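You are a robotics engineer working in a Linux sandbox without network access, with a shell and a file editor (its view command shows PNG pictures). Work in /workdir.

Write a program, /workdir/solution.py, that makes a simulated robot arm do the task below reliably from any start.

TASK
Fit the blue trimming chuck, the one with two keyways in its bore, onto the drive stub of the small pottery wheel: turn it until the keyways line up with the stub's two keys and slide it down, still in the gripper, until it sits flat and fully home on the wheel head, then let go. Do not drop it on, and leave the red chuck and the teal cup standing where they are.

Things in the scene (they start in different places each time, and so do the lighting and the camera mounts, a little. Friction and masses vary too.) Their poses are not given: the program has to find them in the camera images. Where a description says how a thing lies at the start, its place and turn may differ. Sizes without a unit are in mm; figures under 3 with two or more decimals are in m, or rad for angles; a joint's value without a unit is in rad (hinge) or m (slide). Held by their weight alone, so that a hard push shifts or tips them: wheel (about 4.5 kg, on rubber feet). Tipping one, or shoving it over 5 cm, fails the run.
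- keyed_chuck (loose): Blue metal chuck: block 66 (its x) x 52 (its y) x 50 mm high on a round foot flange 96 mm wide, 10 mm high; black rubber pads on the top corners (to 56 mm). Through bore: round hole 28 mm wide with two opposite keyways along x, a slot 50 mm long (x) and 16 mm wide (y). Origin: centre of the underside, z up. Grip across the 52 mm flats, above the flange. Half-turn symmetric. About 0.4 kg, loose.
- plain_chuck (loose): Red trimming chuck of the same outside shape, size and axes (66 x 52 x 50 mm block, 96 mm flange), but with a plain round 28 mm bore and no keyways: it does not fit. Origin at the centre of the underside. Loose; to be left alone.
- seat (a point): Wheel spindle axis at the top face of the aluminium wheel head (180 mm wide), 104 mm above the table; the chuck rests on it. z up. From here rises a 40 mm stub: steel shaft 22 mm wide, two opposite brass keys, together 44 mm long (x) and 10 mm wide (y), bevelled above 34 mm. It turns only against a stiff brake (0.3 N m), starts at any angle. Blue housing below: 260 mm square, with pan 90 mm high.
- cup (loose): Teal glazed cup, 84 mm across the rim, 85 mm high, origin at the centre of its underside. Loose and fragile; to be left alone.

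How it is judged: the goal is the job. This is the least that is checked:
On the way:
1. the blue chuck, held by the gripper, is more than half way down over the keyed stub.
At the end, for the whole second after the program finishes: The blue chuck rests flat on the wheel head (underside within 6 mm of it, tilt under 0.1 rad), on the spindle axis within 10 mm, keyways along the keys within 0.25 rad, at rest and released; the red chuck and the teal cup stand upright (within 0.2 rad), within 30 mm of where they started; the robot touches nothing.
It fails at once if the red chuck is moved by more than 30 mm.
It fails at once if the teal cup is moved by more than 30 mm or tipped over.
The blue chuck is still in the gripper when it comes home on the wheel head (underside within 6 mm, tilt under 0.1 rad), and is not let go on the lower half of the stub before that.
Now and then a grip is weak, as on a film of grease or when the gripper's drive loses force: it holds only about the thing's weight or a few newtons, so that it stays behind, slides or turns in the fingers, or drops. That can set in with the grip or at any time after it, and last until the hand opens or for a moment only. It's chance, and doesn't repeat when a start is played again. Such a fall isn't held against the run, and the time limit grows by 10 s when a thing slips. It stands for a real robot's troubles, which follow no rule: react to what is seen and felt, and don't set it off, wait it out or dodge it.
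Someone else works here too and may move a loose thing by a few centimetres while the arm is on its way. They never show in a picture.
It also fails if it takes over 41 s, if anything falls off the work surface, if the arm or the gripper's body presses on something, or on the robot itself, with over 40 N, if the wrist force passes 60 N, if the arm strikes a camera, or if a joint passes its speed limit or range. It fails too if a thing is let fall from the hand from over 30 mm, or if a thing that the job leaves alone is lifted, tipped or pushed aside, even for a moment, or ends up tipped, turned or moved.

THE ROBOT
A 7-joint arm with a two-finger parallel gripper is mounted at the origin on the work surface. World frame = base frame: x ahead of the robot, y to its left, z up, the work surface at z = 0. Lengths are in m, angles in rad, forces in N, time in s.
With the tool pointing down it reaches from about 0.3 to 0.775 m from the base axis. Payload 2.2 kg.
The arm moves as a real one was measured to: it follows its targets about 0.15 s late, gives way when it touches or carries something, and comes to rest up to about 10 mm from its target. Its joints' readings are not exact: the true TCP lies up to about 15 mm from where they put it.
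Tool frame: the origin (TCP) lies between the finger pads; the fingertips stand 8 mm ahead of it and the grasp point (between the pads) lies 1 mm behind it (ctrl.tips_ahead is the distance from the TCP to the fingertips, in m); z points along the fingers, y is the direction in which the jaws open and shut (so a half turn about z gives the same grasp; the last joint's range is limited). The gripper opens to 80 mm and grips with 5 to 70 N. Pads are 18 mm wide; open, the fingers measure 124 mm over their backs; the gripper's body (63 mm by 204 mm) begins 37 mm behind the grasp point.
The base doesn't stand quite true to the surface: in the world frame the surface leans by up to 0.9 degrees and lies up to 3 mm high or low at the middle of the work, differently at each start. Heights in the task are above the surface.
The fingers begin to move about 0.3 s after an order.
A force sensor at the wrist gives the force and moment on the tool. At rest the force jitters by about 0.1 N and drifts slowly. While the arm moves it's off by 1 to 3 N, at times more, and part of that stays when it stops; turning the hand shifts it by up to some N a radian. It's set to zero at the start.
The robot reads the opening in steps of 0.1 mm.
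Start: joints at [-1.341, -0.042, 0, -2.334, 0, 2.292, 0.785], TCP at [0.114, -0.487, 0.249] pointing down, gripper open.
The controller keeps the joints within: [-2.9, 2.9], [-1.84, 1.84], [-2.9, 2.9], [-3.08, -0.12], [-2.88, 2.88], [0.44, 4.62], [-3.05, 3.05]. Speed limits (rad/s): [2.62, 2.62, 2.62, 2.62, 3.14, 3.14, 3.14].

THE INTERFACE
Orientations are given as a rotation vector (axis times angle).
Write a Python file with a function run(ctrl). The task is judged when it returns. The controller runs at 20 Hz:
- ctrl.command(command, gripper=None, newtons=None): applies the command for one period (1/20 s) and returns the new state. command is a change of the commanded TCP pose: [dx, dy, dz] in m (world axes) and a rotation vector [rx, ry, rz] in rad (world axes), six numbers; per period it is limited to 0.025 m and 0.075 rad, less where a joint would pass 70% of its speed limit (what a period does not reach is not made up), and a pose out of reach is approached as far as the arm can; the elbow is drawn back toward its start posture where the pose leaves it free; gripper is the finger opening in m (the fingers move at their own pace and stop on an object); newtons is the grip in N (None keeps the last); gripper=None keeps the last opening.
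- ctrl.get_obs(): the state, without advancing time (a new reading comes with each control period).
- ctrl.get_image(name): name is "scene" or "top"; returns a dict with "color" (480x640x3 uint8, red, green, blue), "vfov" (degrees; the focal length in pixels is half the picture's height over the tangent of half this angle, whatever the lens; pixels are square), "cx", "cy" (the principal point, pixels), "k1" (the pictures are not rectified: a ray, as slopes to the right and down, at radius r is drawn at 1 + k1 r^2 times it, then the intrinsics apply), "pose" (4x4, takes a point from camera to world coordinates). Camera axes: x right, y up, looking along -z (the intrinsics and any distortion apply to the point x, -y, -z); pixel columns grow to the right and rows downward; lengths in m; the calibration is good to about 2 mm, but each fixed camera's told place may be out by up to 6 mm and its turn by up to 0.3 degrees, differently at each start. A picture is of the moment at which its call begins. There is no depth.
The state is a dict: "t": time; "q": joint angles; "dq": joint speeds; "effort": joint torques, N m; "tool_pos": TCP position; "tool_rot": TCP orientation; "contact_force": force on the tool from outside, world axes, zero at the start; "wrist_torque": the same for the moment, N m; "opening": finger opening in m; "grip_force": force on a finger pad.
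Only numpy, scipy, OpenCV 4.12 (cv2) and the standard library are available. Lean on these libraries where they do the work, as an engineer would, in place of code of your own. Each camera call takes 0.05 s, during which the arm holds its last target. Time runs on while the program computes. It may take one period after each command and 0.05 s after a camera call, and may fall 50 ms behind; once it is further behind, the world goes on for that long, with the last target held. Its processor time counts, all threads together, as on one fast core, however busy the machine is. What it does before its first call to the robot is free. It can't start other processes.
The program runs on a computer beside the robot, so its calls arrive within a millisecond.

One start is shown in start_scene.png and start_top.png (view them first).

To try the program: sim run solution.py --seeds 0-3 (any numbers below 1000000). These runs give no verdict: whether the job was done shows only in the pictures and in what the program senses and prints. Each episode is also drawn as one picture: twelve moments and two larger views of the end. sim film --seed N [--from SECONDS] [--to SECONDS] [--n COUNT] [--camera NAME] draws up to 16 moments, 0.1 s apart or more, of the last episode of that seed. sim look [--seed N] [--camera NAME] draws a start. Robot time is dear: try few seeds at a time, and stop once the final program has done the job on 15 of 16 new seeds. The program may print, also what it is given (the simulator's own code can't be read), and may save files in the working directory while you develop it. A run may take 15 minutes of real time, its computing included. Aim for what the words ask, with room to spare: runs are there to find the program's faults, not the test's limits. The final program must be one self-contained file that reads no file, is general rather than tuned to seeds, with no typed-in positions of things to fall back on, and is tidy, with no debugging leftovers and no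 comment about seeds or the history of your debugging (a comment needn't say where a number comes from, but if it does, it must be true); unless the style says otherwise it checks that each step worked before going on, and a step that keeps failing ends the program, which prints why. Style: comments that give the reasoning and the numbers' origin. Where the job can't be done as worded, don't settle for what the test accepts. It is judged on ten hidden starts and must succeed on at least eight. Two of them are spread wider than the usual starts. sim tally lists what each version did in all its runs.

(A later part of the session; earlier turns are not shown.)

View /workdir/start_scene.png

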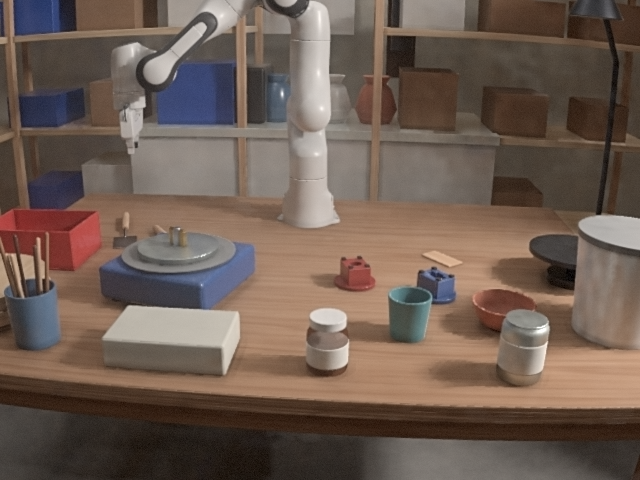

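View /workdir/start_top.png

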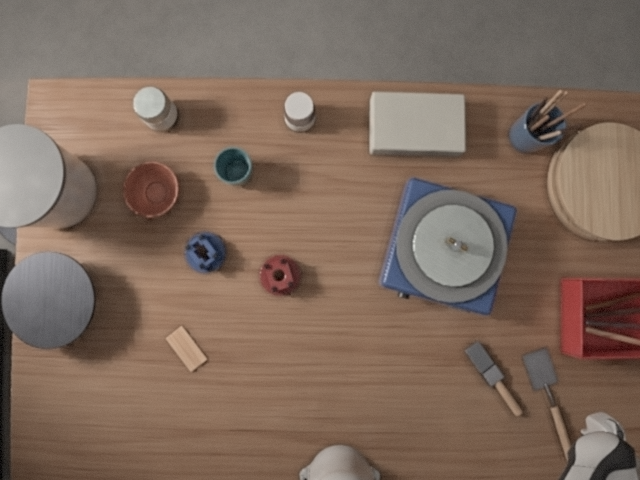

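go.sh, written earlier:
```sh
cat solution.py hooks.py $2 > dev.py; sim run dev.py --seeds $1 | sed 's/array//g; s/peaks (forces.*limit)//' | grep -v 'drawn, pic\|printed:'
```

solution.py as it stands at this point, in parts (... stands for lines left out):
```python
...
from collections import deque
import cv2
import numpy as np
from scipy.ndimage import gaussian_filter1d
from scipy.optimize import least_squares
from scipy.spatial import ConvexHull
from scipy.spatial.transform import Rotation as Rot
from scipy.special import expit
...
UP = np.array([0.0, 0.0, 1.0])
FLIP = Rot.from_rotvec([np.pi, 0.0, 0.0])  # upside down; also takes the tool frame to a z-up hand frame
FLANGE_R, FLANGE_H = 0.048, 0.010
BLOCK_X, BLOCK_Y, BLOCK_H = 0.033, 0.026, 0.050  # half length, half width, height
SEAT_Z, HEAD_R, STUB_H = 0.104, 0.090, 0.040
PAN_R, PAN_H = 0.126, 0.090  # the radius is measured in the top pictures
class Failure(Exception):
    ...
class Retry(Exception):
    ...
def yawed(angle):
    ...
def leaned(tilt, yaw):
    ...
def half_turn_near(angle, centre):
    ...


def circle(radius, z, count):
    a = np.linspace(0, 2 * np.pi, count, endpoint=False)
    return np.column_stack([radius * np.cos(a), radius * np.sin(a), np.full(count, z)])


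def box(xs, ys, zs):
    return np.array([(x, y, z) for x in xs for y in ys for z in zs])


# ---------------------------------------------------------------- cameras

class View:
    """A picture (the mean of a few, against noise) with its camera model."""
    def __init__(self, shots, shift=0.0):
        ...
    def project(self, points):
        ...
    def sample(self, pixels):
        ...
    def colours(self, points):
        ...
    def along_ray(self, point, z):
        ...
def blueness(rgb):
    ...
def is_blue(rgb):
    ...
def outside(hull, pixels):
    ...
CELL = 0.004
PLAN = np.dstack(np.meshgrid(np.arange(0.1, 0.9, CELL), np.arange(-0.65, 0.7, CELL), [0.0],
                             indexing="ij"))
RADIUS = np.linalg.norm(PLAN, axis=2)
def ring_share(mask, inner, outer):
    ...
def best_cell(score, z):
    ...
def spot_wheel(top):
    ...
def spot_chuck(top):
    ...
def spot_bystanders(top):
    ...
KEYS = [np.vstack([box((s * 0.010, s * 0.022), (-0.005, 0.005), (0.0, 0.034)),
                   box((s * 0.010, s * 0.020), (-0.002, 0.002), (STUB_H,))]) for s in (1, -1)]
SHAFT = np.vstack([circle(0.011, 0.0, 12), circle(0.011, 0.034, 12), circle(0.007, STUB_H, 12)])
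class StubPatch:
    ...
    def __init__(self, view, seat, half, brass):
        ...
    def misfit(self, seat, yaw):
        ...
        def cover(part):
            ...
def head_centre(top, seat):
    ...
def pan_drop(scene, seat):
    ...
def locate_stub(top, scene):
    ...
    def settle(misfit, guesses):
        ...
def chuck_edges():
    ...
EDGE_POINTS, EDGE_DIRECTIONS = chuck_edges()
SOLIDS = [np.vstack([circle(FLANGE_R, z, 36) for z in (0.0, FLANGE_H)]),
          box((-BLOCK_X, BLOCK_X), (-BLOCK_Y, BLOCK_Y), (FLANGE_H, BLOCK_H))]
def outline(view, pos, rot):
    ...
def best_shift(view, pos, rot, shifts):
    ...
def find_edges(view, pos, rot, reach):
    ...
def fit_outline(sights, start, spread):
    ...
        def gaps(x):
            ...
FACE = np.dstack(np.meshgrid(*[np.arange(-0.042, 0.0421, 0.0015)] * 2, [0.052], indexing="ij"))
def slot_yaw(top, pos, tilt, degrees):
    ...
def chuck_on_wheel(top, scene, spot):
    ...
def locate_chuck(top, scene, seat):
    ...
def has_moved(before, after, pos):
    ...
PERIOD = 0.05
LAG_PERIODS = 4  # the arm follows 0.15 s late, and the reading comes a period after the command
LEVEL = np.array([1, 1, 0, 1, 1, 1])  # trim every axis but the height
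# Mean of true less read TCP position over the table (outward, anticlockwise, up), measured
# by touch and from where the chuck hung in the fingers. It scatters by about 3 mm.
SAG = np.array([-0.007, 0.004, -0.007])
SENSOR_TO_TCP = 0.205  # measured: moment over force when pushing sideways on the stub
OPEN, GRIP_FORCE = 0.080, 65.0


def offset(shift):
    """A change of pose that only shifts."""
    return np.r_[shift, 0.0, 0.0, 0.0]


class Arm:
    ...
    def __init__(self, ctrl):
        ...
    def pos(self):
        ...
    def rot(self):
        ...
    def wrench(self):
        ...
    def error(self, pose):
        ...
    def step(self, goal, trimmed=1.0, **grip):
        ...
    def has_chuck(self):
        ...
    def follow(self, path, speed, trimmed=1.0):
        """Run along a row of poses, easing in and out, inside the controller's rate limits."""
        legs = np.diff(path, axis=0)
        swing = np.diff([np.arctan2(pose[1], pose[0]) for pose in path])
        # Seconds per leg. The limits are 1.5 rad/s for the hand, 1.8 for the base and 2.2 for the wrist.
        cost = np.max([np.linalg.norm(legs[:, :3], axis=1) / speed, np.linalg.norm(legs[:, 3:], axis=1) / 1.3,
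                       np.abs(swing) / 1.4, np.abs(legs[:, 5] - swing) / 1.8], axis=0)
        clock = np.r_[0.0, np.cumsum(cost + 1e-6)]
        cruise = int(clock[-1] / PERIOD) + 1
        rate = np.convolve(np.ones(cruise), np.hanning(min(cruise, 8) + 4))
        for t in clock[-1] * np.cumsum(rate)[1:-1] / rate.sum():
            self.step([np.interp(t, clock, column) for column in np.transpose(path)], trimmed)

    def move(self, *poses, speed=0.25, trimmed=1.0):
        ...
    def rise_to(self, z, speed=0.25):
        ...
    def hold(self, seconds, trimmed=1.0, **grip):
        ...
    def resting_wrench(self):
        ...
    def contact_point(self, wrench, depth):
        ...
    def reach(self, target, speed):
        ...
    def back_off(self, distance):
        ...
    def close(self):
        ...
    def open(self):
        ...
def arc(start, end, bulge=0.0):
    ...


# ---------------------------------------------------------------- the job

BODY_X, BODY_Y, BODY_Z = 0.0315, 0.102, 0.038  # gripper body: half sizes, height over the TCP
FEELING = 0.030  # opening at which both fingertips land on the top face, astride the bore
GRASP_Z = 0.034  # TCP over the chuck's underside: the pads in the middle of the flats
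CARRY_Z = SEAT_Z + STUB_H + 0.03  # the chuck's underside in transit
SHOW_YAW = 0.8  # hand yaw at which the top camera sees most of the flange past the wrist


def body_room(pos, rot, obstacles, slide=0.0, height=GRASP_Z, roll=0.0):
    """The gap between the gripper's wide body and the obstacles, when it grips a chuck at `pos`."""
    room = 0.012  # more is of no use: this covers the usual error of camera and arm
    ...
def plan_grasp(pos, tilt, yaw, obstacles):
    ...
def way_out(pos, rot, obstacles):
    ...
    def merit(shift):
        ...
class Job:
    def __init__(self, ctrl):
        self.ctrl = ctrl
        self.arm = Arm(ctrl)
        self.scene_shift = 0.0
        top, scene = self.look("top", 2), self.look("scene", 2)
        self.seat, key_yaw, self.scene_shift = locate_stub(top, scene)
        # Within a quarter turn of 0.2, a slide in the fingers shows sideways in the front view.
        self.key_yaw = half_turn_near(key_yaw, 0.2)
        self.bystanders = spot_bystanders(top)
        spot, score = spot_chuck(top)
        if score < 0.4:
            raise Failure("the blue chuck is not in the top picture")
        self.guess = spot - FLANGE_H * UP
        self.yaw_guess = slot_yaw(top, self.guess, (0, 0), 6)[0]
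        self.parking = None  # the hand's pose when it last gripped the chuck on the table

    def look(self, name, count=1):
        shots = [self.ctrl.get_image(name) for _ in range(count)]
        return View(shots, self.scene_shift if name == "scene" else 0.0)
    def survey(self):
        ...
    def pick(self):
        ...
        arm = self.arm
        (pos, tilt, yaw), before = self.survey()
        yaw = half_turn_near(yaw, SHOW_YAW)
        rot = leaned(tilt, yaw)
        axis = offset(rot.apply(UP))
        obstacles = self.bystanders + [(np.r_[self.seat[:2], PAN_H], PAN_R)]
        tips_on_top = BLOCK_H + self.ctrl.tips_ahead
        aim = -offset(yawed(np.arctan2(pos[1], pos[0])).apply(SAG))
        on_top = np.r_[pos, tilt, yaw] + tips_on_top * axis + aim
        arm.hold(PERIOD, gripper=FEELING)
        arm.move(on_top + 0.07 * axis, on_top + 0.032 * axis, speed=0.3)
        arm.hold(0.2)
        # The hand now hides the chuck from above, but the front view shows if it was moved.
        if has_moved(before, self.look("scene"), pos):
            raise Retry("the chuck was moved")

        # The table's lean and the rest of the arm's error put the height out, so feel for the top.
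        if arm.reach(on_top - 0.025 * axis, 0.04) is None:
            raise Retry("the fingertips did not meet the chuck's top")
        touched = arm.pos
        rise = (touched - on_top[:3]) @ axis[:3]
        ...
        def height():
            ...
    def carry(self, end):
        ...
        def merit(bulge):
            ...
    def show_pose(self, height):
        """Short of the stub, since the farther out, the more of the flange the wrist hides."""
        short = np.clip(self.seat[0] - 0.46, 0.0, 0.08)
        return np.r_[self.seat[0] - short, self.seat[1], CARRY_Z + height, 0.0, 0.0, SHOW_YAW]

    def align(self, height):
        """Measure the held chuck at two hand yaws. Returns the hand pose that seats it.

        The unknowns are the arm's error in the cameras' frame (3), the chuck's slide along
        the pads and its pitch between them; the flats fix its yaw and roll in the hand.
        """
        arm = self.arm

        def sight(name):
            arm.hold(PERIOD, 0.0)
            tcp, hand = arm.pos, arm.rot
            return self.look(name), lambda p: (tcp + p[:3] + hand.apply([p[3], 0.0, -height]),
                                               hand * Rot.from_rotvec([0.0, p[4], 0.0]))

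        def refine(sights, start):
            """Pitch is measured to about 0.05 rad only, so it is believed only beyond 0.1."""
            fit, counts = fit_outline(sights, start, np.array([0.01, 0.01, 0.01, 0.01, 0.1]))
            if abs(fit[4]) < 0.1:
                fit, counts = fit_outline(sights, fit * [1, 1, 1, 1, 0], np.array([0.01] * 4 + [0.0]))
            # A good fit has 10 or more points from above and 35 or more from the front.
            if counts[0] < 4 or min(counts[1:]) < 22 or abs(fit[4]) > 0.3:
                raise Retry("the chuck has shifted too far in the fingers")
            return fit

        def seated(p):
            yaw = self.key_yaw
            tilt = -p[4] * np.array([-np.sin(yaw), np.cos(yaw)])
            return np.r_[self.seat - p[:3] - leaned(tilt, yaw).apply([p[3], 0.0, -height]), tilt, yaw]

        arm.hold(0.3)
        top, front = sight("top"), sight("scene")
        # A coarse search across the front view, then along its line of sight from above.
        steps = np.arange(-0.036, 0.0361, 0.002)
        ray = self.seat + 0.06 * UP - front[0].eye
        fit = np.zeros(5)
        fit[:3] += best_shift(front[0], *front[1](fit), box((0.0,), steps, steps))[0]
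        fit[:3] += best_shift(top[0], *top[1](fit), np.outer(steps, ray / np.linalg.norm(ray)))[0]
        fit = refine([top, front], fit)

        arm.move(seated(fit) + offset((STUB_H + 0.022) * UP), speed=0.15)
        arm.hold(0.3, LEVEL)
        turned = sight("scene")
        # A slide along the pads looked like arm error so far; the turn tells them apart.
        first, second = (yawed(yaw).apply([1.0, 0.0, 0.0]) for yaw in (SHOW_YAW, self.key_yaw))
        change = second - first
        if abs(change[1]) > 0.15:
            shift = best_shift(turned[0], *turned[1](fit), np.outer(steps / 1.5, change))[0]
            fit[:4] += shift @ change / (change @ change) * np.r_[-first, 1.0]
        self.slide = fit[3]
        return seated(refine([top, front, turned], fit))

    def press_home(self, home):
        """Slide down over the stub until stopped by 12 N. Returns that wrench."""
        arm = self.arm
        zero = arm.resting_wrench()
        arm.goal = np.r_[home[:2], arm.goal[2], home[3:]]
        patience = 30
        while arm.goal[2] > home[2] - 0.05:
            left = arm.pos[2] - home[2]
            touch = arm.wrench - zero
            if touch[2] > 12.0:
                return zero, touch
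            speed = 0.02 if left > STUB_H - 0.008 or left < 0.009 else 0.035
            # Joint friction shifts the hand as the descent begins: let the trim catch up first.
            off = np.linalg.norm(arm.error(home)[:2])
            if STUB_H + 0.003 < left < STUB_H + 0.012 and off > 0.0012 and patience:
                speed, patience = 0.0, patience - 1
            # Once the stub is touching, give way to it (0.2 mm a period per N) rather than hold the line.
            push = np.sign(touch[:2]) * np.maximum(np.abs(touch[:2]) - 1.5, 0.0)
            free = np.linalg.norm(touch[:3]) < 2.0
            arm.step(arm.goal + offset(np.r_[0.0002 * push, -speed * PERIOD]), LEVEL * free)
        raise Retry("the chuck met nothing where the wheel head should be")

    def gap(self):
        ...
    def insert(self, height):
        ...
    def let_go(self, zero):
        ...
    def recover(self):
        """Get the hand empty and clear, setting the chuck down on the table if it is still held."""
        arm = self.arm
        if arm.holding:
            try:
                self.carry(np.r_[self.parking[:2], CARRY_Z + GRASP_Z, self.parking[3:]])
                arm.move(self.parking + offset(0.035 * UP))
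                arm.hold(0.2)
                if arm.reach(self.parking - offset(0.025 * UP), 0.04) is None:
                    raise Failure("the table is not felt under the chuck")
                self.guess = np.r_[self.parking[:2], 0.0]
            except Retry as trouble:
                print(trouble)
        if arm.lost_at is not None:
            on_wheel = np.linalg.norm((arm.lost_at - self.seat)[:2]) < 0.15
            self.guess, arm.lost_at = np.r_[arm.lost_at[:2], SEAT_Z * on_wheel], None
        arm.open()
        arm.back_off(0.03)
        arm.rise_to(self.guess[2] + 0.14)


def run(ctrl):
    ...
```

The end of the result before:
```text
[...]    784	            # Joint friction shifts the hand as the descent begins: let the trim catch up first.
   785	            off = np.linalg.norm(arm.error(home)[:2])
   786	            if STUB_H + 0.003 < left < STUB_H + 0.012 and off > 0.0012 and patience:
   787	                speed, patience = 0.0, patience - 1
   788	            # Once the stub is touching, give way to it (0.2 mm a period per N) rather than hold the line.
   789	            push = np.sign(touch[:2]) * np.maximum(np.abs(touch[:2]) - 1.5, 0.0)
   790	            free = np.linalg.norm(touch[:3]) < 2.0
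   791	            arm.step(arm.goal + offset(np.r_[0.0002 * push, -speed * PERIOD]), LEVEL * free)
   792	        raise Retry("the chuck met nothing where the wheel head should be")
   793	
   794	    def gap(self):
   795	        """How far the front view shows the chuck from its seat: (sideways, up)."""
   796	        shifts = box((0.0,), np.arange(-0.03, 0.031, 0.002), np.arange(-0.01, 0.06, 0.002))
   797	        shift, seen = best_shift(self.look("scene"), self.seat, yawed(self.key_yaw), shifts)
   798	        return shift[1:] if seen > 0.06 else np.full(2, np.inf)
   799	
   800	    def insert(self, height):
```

```bash
cd /workdir; python3 - <<'E'
s=open('solution.py').read()
def rep(a,b):
    global s
    assert s.count(a)==1,(s.count(a),a); s=s.replace(a,b)
rep('''        if has_moved(before, self.look("scene"), pos):
''','''        # If the top camera has found it unmoved since such an alarm, the top camera is believed.
        if np.linalg.norm(pos - self.alarm_at) > 0.004 and has_moved(before, self.look("scene"), pos):
            self.alarm_at = pos
''')
rep("on the table\n\n    def look","on the table\n        self.alarm_at = np.full(3, np.inf)  # where the chuck was before it last seemed to move\n        self.slide = 0.0  # of the chuck along the pads, from the TCP\n\n    def look")
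rep("CARRY_Z = SEAT_Z + STUB_H + 0.03  # the chuck's underside in transit","CARRY_Z = SEAT_Z + STUB_H + 0.04  # the chuck's underside in transit: room for sag and a slide in the fingers")
rep("0.46, 0.0, 0.08)","0.46, 0.0, 0.11)")
rep('''        fit = np.zeros(5)
''','''        fit = np.r_[sag_at(arm.pos), 0.0, 0.0]
''')
rep("        fit[:3] += best_shift(top[0], *top[1](fit), np.outer(steps, ray / np.linalg.norm(ray)))[0]\n",
'''        shift, seen = best_shift(top[0], *top[1](fit), np.outer(steps, ray / np.linalg.norm(ray)))
        if seen > 0.02:  # if the wrist hides it all, the usual sag must do, and touch corrects it
            fit[:3] += shift
''')
rep("# A good fit has 10 or more points from above and 35 or more from the front.","# A good fit has 35 or more points in each front view.")
rep("counts[0] < 4 or ","")
rep("aim = -offset(yawed(np.arctan2(pos[1], pos[0])).apply(SAG))","aim = -offset(sag_at(pos))")
rep("def offset(shift):",'''def sag_at(pos):
    return yawed(np.arctan2(pos[1], pos[0])).apply(SAG)


def offset(shift):''')
rep("Returns that wrench.\"\"\"","Returns the sensor's zero and that wrench.\"\"\"")
rep("OPEN, GRIP_FORCE = 0.080, 65.0","OPEN, GRIP_FORCE = 0.080, 65.0  # the chuck is metal, so nearly the gripper's full force")
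rep("def box(xs, ys, zs):\n","def box(xs, ys, zs):\n    \"\"\"Every combination of the given coordinates.\"\"\"\n")
rep("# The limits are" if False else "The limits are 1.5 rad/s for the hand, 1.8 for the base and 2.2 for the wrist.","The controller allows 1.5 rad/s for the hand, 1.8 for joint 1, 2.2 for joint 7.")
open('solution.py','w').write(s)
E
sed -n '/def insert/,$p' solution.py; sed -n '/def spot_bystanders/,/def chuck_edges/p' solution.py; python3 -m pyflakes solution.py 2>&1 | head; sim run solution.py --seeds 100-107 | sed 's/peaks (forces.*limit)//' | grep -v 'printed:'
```

```text
    def insert(self, height):
        arm = self.arm
        home = self.align(height)
        for _ in range(4):
            zero, touch = self.press_home(home)
            left, seen = arm.pos[2] - home[2], self.gap()[1]
            # Either may err by a few mm; a chuck that stands on the stub is 34 mm up or more.
            if seen < 0.006 or max(seen, left) < 0.012:
                break
            arm.rise_to(home[2] + STUB_H + 0.016 + max(left - seen, 0.0), speed=0.1)
            if abs(left - seen) > 0.009:  # it has slid in the fingers, so measure it anew
                arm.move(self.show_pose(height + max(left - seen, 0.0)), speed=0.15)
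                home = self.align(height)
            else:  # it stands on the stub: shift the bore towards the point of contact
                # (less so along the keys, since their ends touch 20 mm out for any small miss)
                way = np.r_[(arm.contact_point(touch, height) - [self.slide, 0.0]) * [0.5, 1.0], 0.0]
                home = home + offset(0.0045 * yawed(self.key_yaw).apply(way / np.linalg.norm(way)))
        else:
            raise Retry("the chuck does not go over the stub")
        self.let_go(zero)
        arm.rise_to(home[2] + 0.08, speed=0.15)
        arm.hold(0.2)
        if np.abs(self.gap()).max() > 0.009:
            self.guess = self.seat
            raise Retry("the chuck is not seen home on the wheel head")

    def let_go(self, zero):
        """Ease off until the chuck is just supported, so that the arm does not spring on opening."""
        arm = self.arm
        for _ in range(12):
            if (arm.wrench - zero)[2] < 8.0:  # falls to about its weight as the arm catches up
                break
            arm.step(arm.goal + offset(0.001 * UP), 0.0)
        arm.open()

    def recover(self):
        """Get the hand empty and clear, setting the chuck down on the table if it is still held."""
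        arm = self.arm
        if arm.holding:
            try:
                self.carry(np.r_[self.parking[:2], CARRY_Z + GRASP_Z, self.parking[3:]])
                arm.move(self.parking + offset(0.035 * UP))
                arm.hold(0.2)
                if arm.reach(self.parking - offset(0.025 * UP), 0.04) is None:
                    raise Failure("the table is not felt under the chuck")
                self.guess = np.r_[self.parking[:2], 0.0]
            except Retry as trouble:
                print(trouble)
        if arm.lost_at is not None:
            on_wheel = np.linalg.norm((arm.lost_at - self.seat)[:2]) < 0.15
            self.guess, arm.lost_at = np.r_[arm.lost_at[:2], SEAT_Z * on_wheel], None
        arm.open()
        arm.back_off(0.03)
        arm.rise_to(self.guess[2] + 0.14)


def run(ctrl):
    try:
        job = Job(ctrl)
        for _ in range(5):
            try:
                height = job.pick()
                job.carry(job.show_pose(height))
                job.insert(height)
                print("done: the chuck is home on the wheel head")
                return
            except Retry as trouble:
                print(f"{job.arm.obs['t']:.1f} s: {trouble}")
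                job.recover()
        raise Failure("five attempts have failed")
    except Failure as reason:
        print(f"stopped: {reason}")
def spot_bystanders(top):
    """The cup and the red chuck as upright cylinders: (centre of the top, radius)."""
    r, g, b = top.colours(PLAN + 0.085 * UP).transpose(2, 0, 1)
    teal = (g > 1.04 * r + 1) & (b < g + 0.6 * (g - r)) & (b > r)
    r, g, b = top.colours(PLAN + 0.02 * UP).transpose(2, 0, 1)
    red = (r > 1.3 * g) & (g - b < 0.12 * (r - g))  # wood and terracotta have less blue
    found = [best_cell((ring_share(mask, 0.016, 0.044) - 2 * ring_share(mask, 0.06, 0.075)) * (RADIUS < 0.88), z)
             for mask, z in ((teal, 0.085), (red, 0.056))]
    # 42 mm is the cup's radius and also half the diagonal of the chuck's block.
    return [(centre, 0.042) for centre, score in found if score > 0.3]


# ---------------------------------------------------------------- the stub

KEYS = [np.vstack([box((s * 0.010, s * 0.022), (-0.005, 0.005), (0.0, 0.034)),
                   box((s * 0.010, s * 0.020), (-0.002, 0.002), (STUB_H,))]) for s in (1, -1)]
SHAFT = np.vstack([circle(0.011, 0.0, 12), circle(0.011, 0.034, 12), circle(0.007, STUB_H, 12)])


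class StubPatch:
    """The pixels around the stub, to be compared with a drawing of its brass keys."""

    def __init__(self, view, seat, half, brass):
        self.view = view
        steps = np.arange(-half, half + 1)
        self.pixels = np.dstack(np.meshgrid(steps, steps)) + np.round(view.project(seat + 0.02 * UP))
        self.brass = (view.sample(self.pixels) @ brass).ravel()

    def misfit(self, seat, yaw):
        turn = yawed(yaw).as_matrix()

        def cover(part):
            hull = ConvexHull(self.view.project(seat + part @ turn.T))
            return expit(-outside(hull, self.pixels) / 0.3)

        shaft = cover(SHAFT)
        eye = self.view.eye - seat
        towards = turn[:, 0] @ eye / np.linalg.norm(eye)
        # The shaft hides a key that points away from the camera, and the cameras
        # blur colour by about 1.5 pixels (the best fit to their pictures).
        layers = [cv2.GaussianBlur(cover(key) * (1 - shaft * expit((0.15 - side * towards) / 0.05)),
                                   (0, 0), 1.5).ravel() for key, side in zip(KEYS, (1, -1))]
        # Each key catches the light differently, so each gets its own brightness.
        basis = np.column_stack(layers + [np.ones(shaft.size)])
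        gains = np.linalg.lstsq(basis, self.brass, rcond=None)[0]
        gains[:2] = np.maximum(gains[:2], 0)
        return basis @ gains - self.brass


def head_centre(top, seat):
    """Fit the wheel head's rim: the strongest change of brightness along each spoke."""
    spokes = circle(1.0, 0.0, 90)
    for reach in (0.014, 0.006):
        radii = HEAD_R + np.arange(-reach, reach, 0.0005)
        grey = top.colours(seat + spokes[:, None] * radii[:, None]).mean(axis=2)
        found = radii[np.abs(gaussian_filter1d(grey, 2, axis=1, order=1)).argmax(axis=1)]
        fit = least_squares(lambda p: spokes[:, :2] @ p[:2] + p[2] - found, [0, 0, HEAD_R],
                            loss="cauchy", f_scale=0.001)
        seat = seat + [*fit.x[:2], 0.0]
    return seat


def pan_drop(scene, seat):
    """How far below its expected place the front view shows the pan's near edge, in m."""
    rim = circle(PAN_R, PAN_H - 0.004, 90)  # the lower edge of its lip, measured in the pictures
    rim = rim[rim[:, 0] > 0.75 * PAN_R] + seat * [1, 1, 0]
    drops = np.arange(-0.025, 0.025, 0.0005)
    rgb = scene.colours(rim[:, None] + drops[:, None] * scene.axes[:, 1])
    rise = gaussian_filter1d(rgb[..., 2] - rgb[..., 0], 3, axis=1, order=1)  # grey, then blue
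    return drops[rise.mean(axis=0).argmax()]


def locate_stub(top, scene):
    """The seat, the keys' yaw, and the shift that makes the scene camera agree with them."""
    pan, score = spot_wheel(top)
    if score < 0.1:
        raise Failure("the wheel is not in the top picture")
    seat = head_centre(top, np.r_[pan[:2], SEAT_Z])

    def settle(misfit, guesses):
        start = min(guesses, key=lambda p: np.sum(misfit(np.array(p)) ** 2))
        return least_squares(misfit, start, x_scale="jac", max_nfev=8, ftol=1e-3).x

    # From above the keys stand on grey, so red minus blue shows them cleanly.
    above = StubPatch(top, seat, 15, [1, 0, -1])
    yaw, *miss = settle(lambda p: above.misfit(seat + [*p[1:], 0.0], p[0]),
                        [(a, 0.0, 0.0) for a in np.arange(0, np.pi, 0.25)])
    if np.linalg.norm(miss) > 0.004:  # they agree to 2.5 mm unless the grey rim is lost in the pan
        seat = seat + [*miss, 0.0]
    # From the front there is wood behind them; this mix is zero on both grey and wood.
    right, down = scene.axes[:, 0], scene.axes[:, 1]
    # The keys' reflection in the head blurs their height, which the pan gives instead.
    seen = seat + pan_drop(scene, seat) * down
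    front = StubPatch(scene, seen, 21, [-0.65, 1.65, -1])
    aside = settle(lambda p: front.misfit(seen + p[0] * right, yaw),
                   np.arange(-0.024, 0.025, 0.003)[:, None])[0]
    return seat, yaw, seat - seen - aside * right


# ---------------------------------------------------------------- the chuck

def chuck_edges():
seed 100: ran (5.61 s, 0.16 s of it while the program computed)
  : {'wrist_N': 2.68, 'joint_speed': 0.37}
    stopped: the blue chuck is not seen standing upright anywhere within reach
seed 101: ran (24.55 s)
  : {'wrist_N': 12.97, 'joint_speed': 0.43}
    done: the chuck is home on the wheel head
seed 102: ran (34.0 s)
  : {'wrist_N': 13.66, 'joint_speed': 0.54}; upsets: ['keyed_chuck was moved 26 mm at 2.6 s']
    the grip feels weak: setting the chuck back and gripping again
    13.6 s: the chuck slipped out of the fingers
    done: the chuck is home on the wheel head
seed 103: ran (23.75 s)
  : {'wrist_N': 12.73, 'joint_speed': 0.43}; upsets: ['keyed_chuck was moved 18 mm at 2.7 s']
    done: the chuck is home on the wheel head
seed 104: ran (22.2 s)
  : {'wrist_N': 13.97, 'joint_speed': 0.41}
    done: the chuck is home on the wheel head
seed 105: ran (26.35 s)
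  : {'wrist_N': 11.66, 'joint_speed': 0.51}; upsets: ['keyed_chuck was moved 29 mm at 3.4 s']
    4.2 s: the chuck was moved
    done: the chuck is home on the wheel head
seed 106: ran (23.4 s)
  : {'wrist_N': 11.4, 'joint_speed': 0.41}
    done: the chuck is home on the wheel head
seed 107: ran (23.65 s)
  : {'wrist_N': 11.16, 'joint_speed': 0.47}
    the grip feels weak: setting the chuck back and gripping again
    done: the chuck is home on the wheel head
seed 100 drawn, picture: /workdir/pics/film_58_100.png
seed 101 drawn, picture: /workdir/pics/film_58_101.png
seed 102 drawn, picture: /workdir/pics/film_58_102.png
seed 103 drawn, picture: /workdir/pics/film_58_103.png
seed 104 drawn, picture: /workdir/pics/film_58_104.png
seed 105 drawn, picture: /workdir/pics/film_58_105.png
seed 106 drawn, picture: /workdir/pics/film_58_106.png
seed 107 drawn, picture: /workdir/pics/film_58_107.png
8 run
```

View /workdir/pics/film_58_100.png

View /workdir/pics/film_58_102.png

```bash
cd /workdir; sh go.sh 100
```

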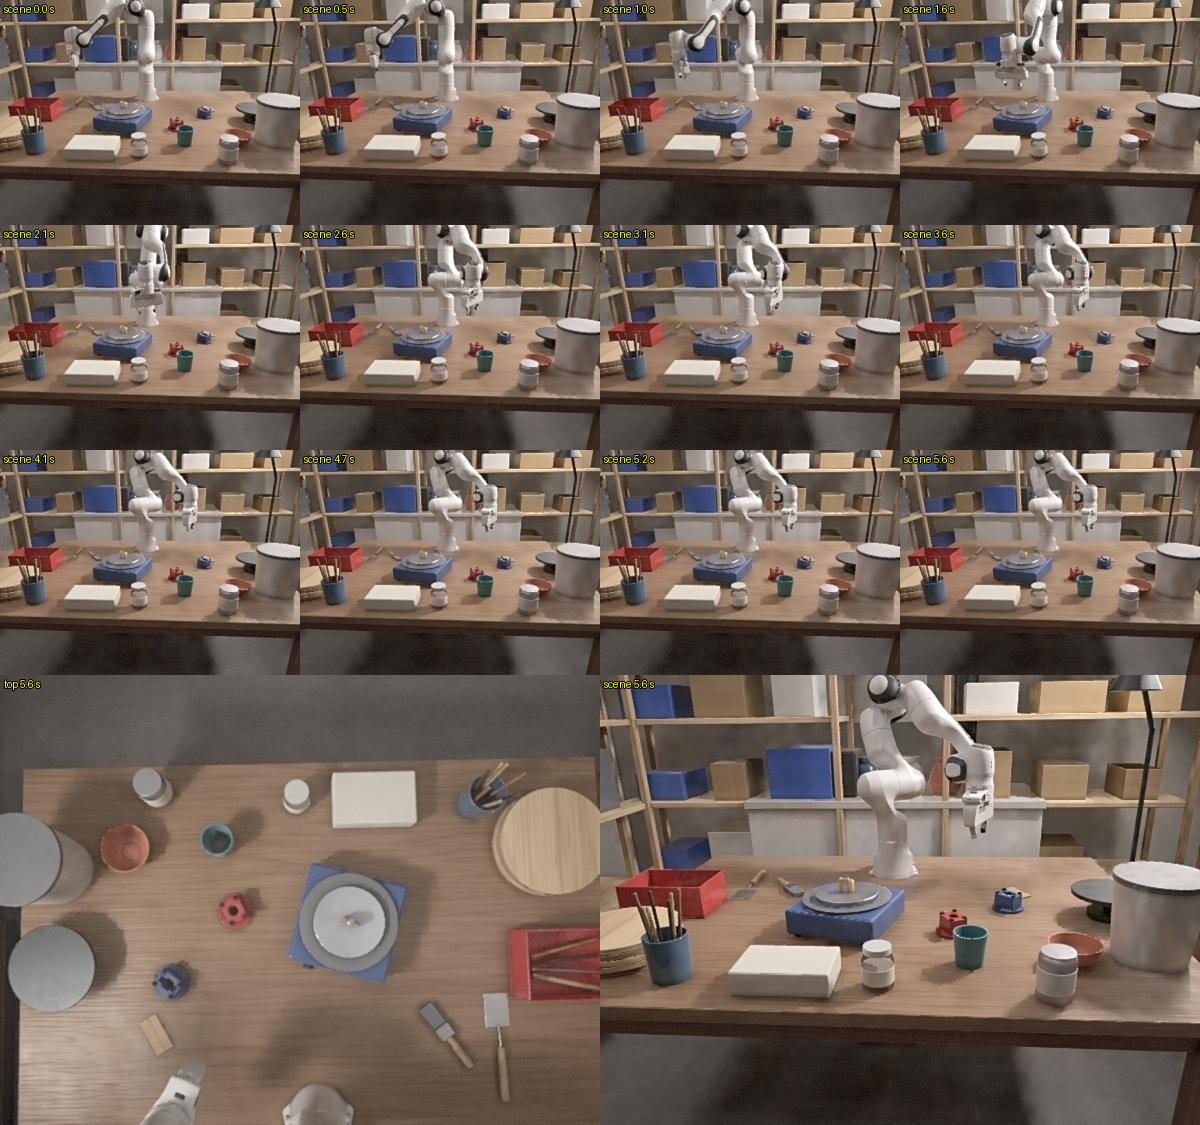

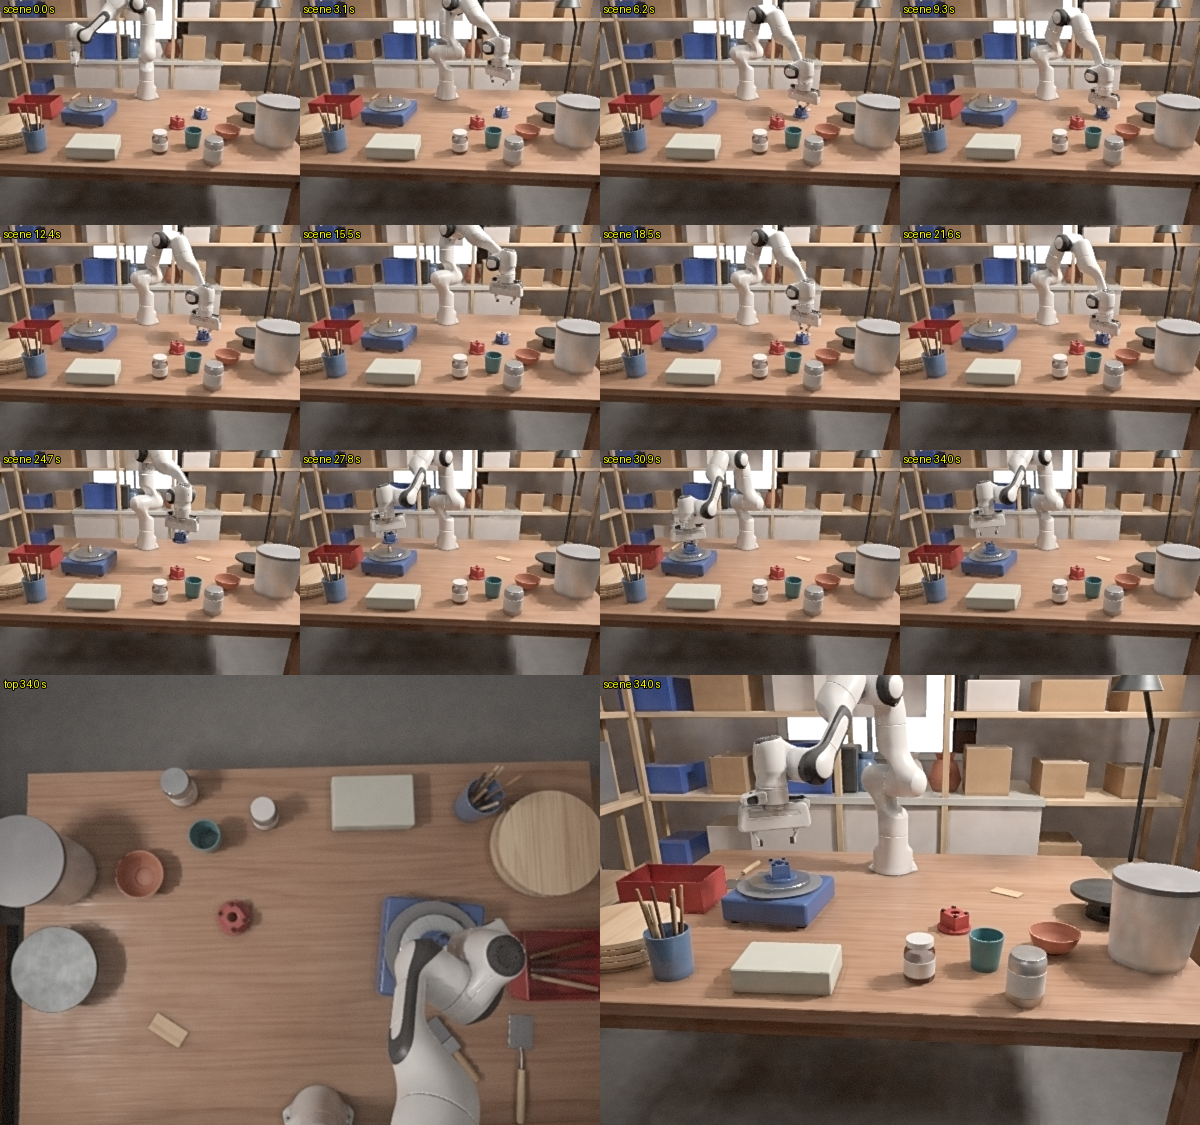

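```text
seed 100: ran (5.55 s, 0.1 s of it while the program computed)
  : {'wrist_N': 2.69, 'joint_speed': 0.37}
      0.2 __init__ (([498.5, -95. , 104. ]), 1.17, ([  1.4, -12.4,  -1.2]))
    stopped: the blue chuck is not seen standing upright anywhere within reach
    log 498_95
1 run
```

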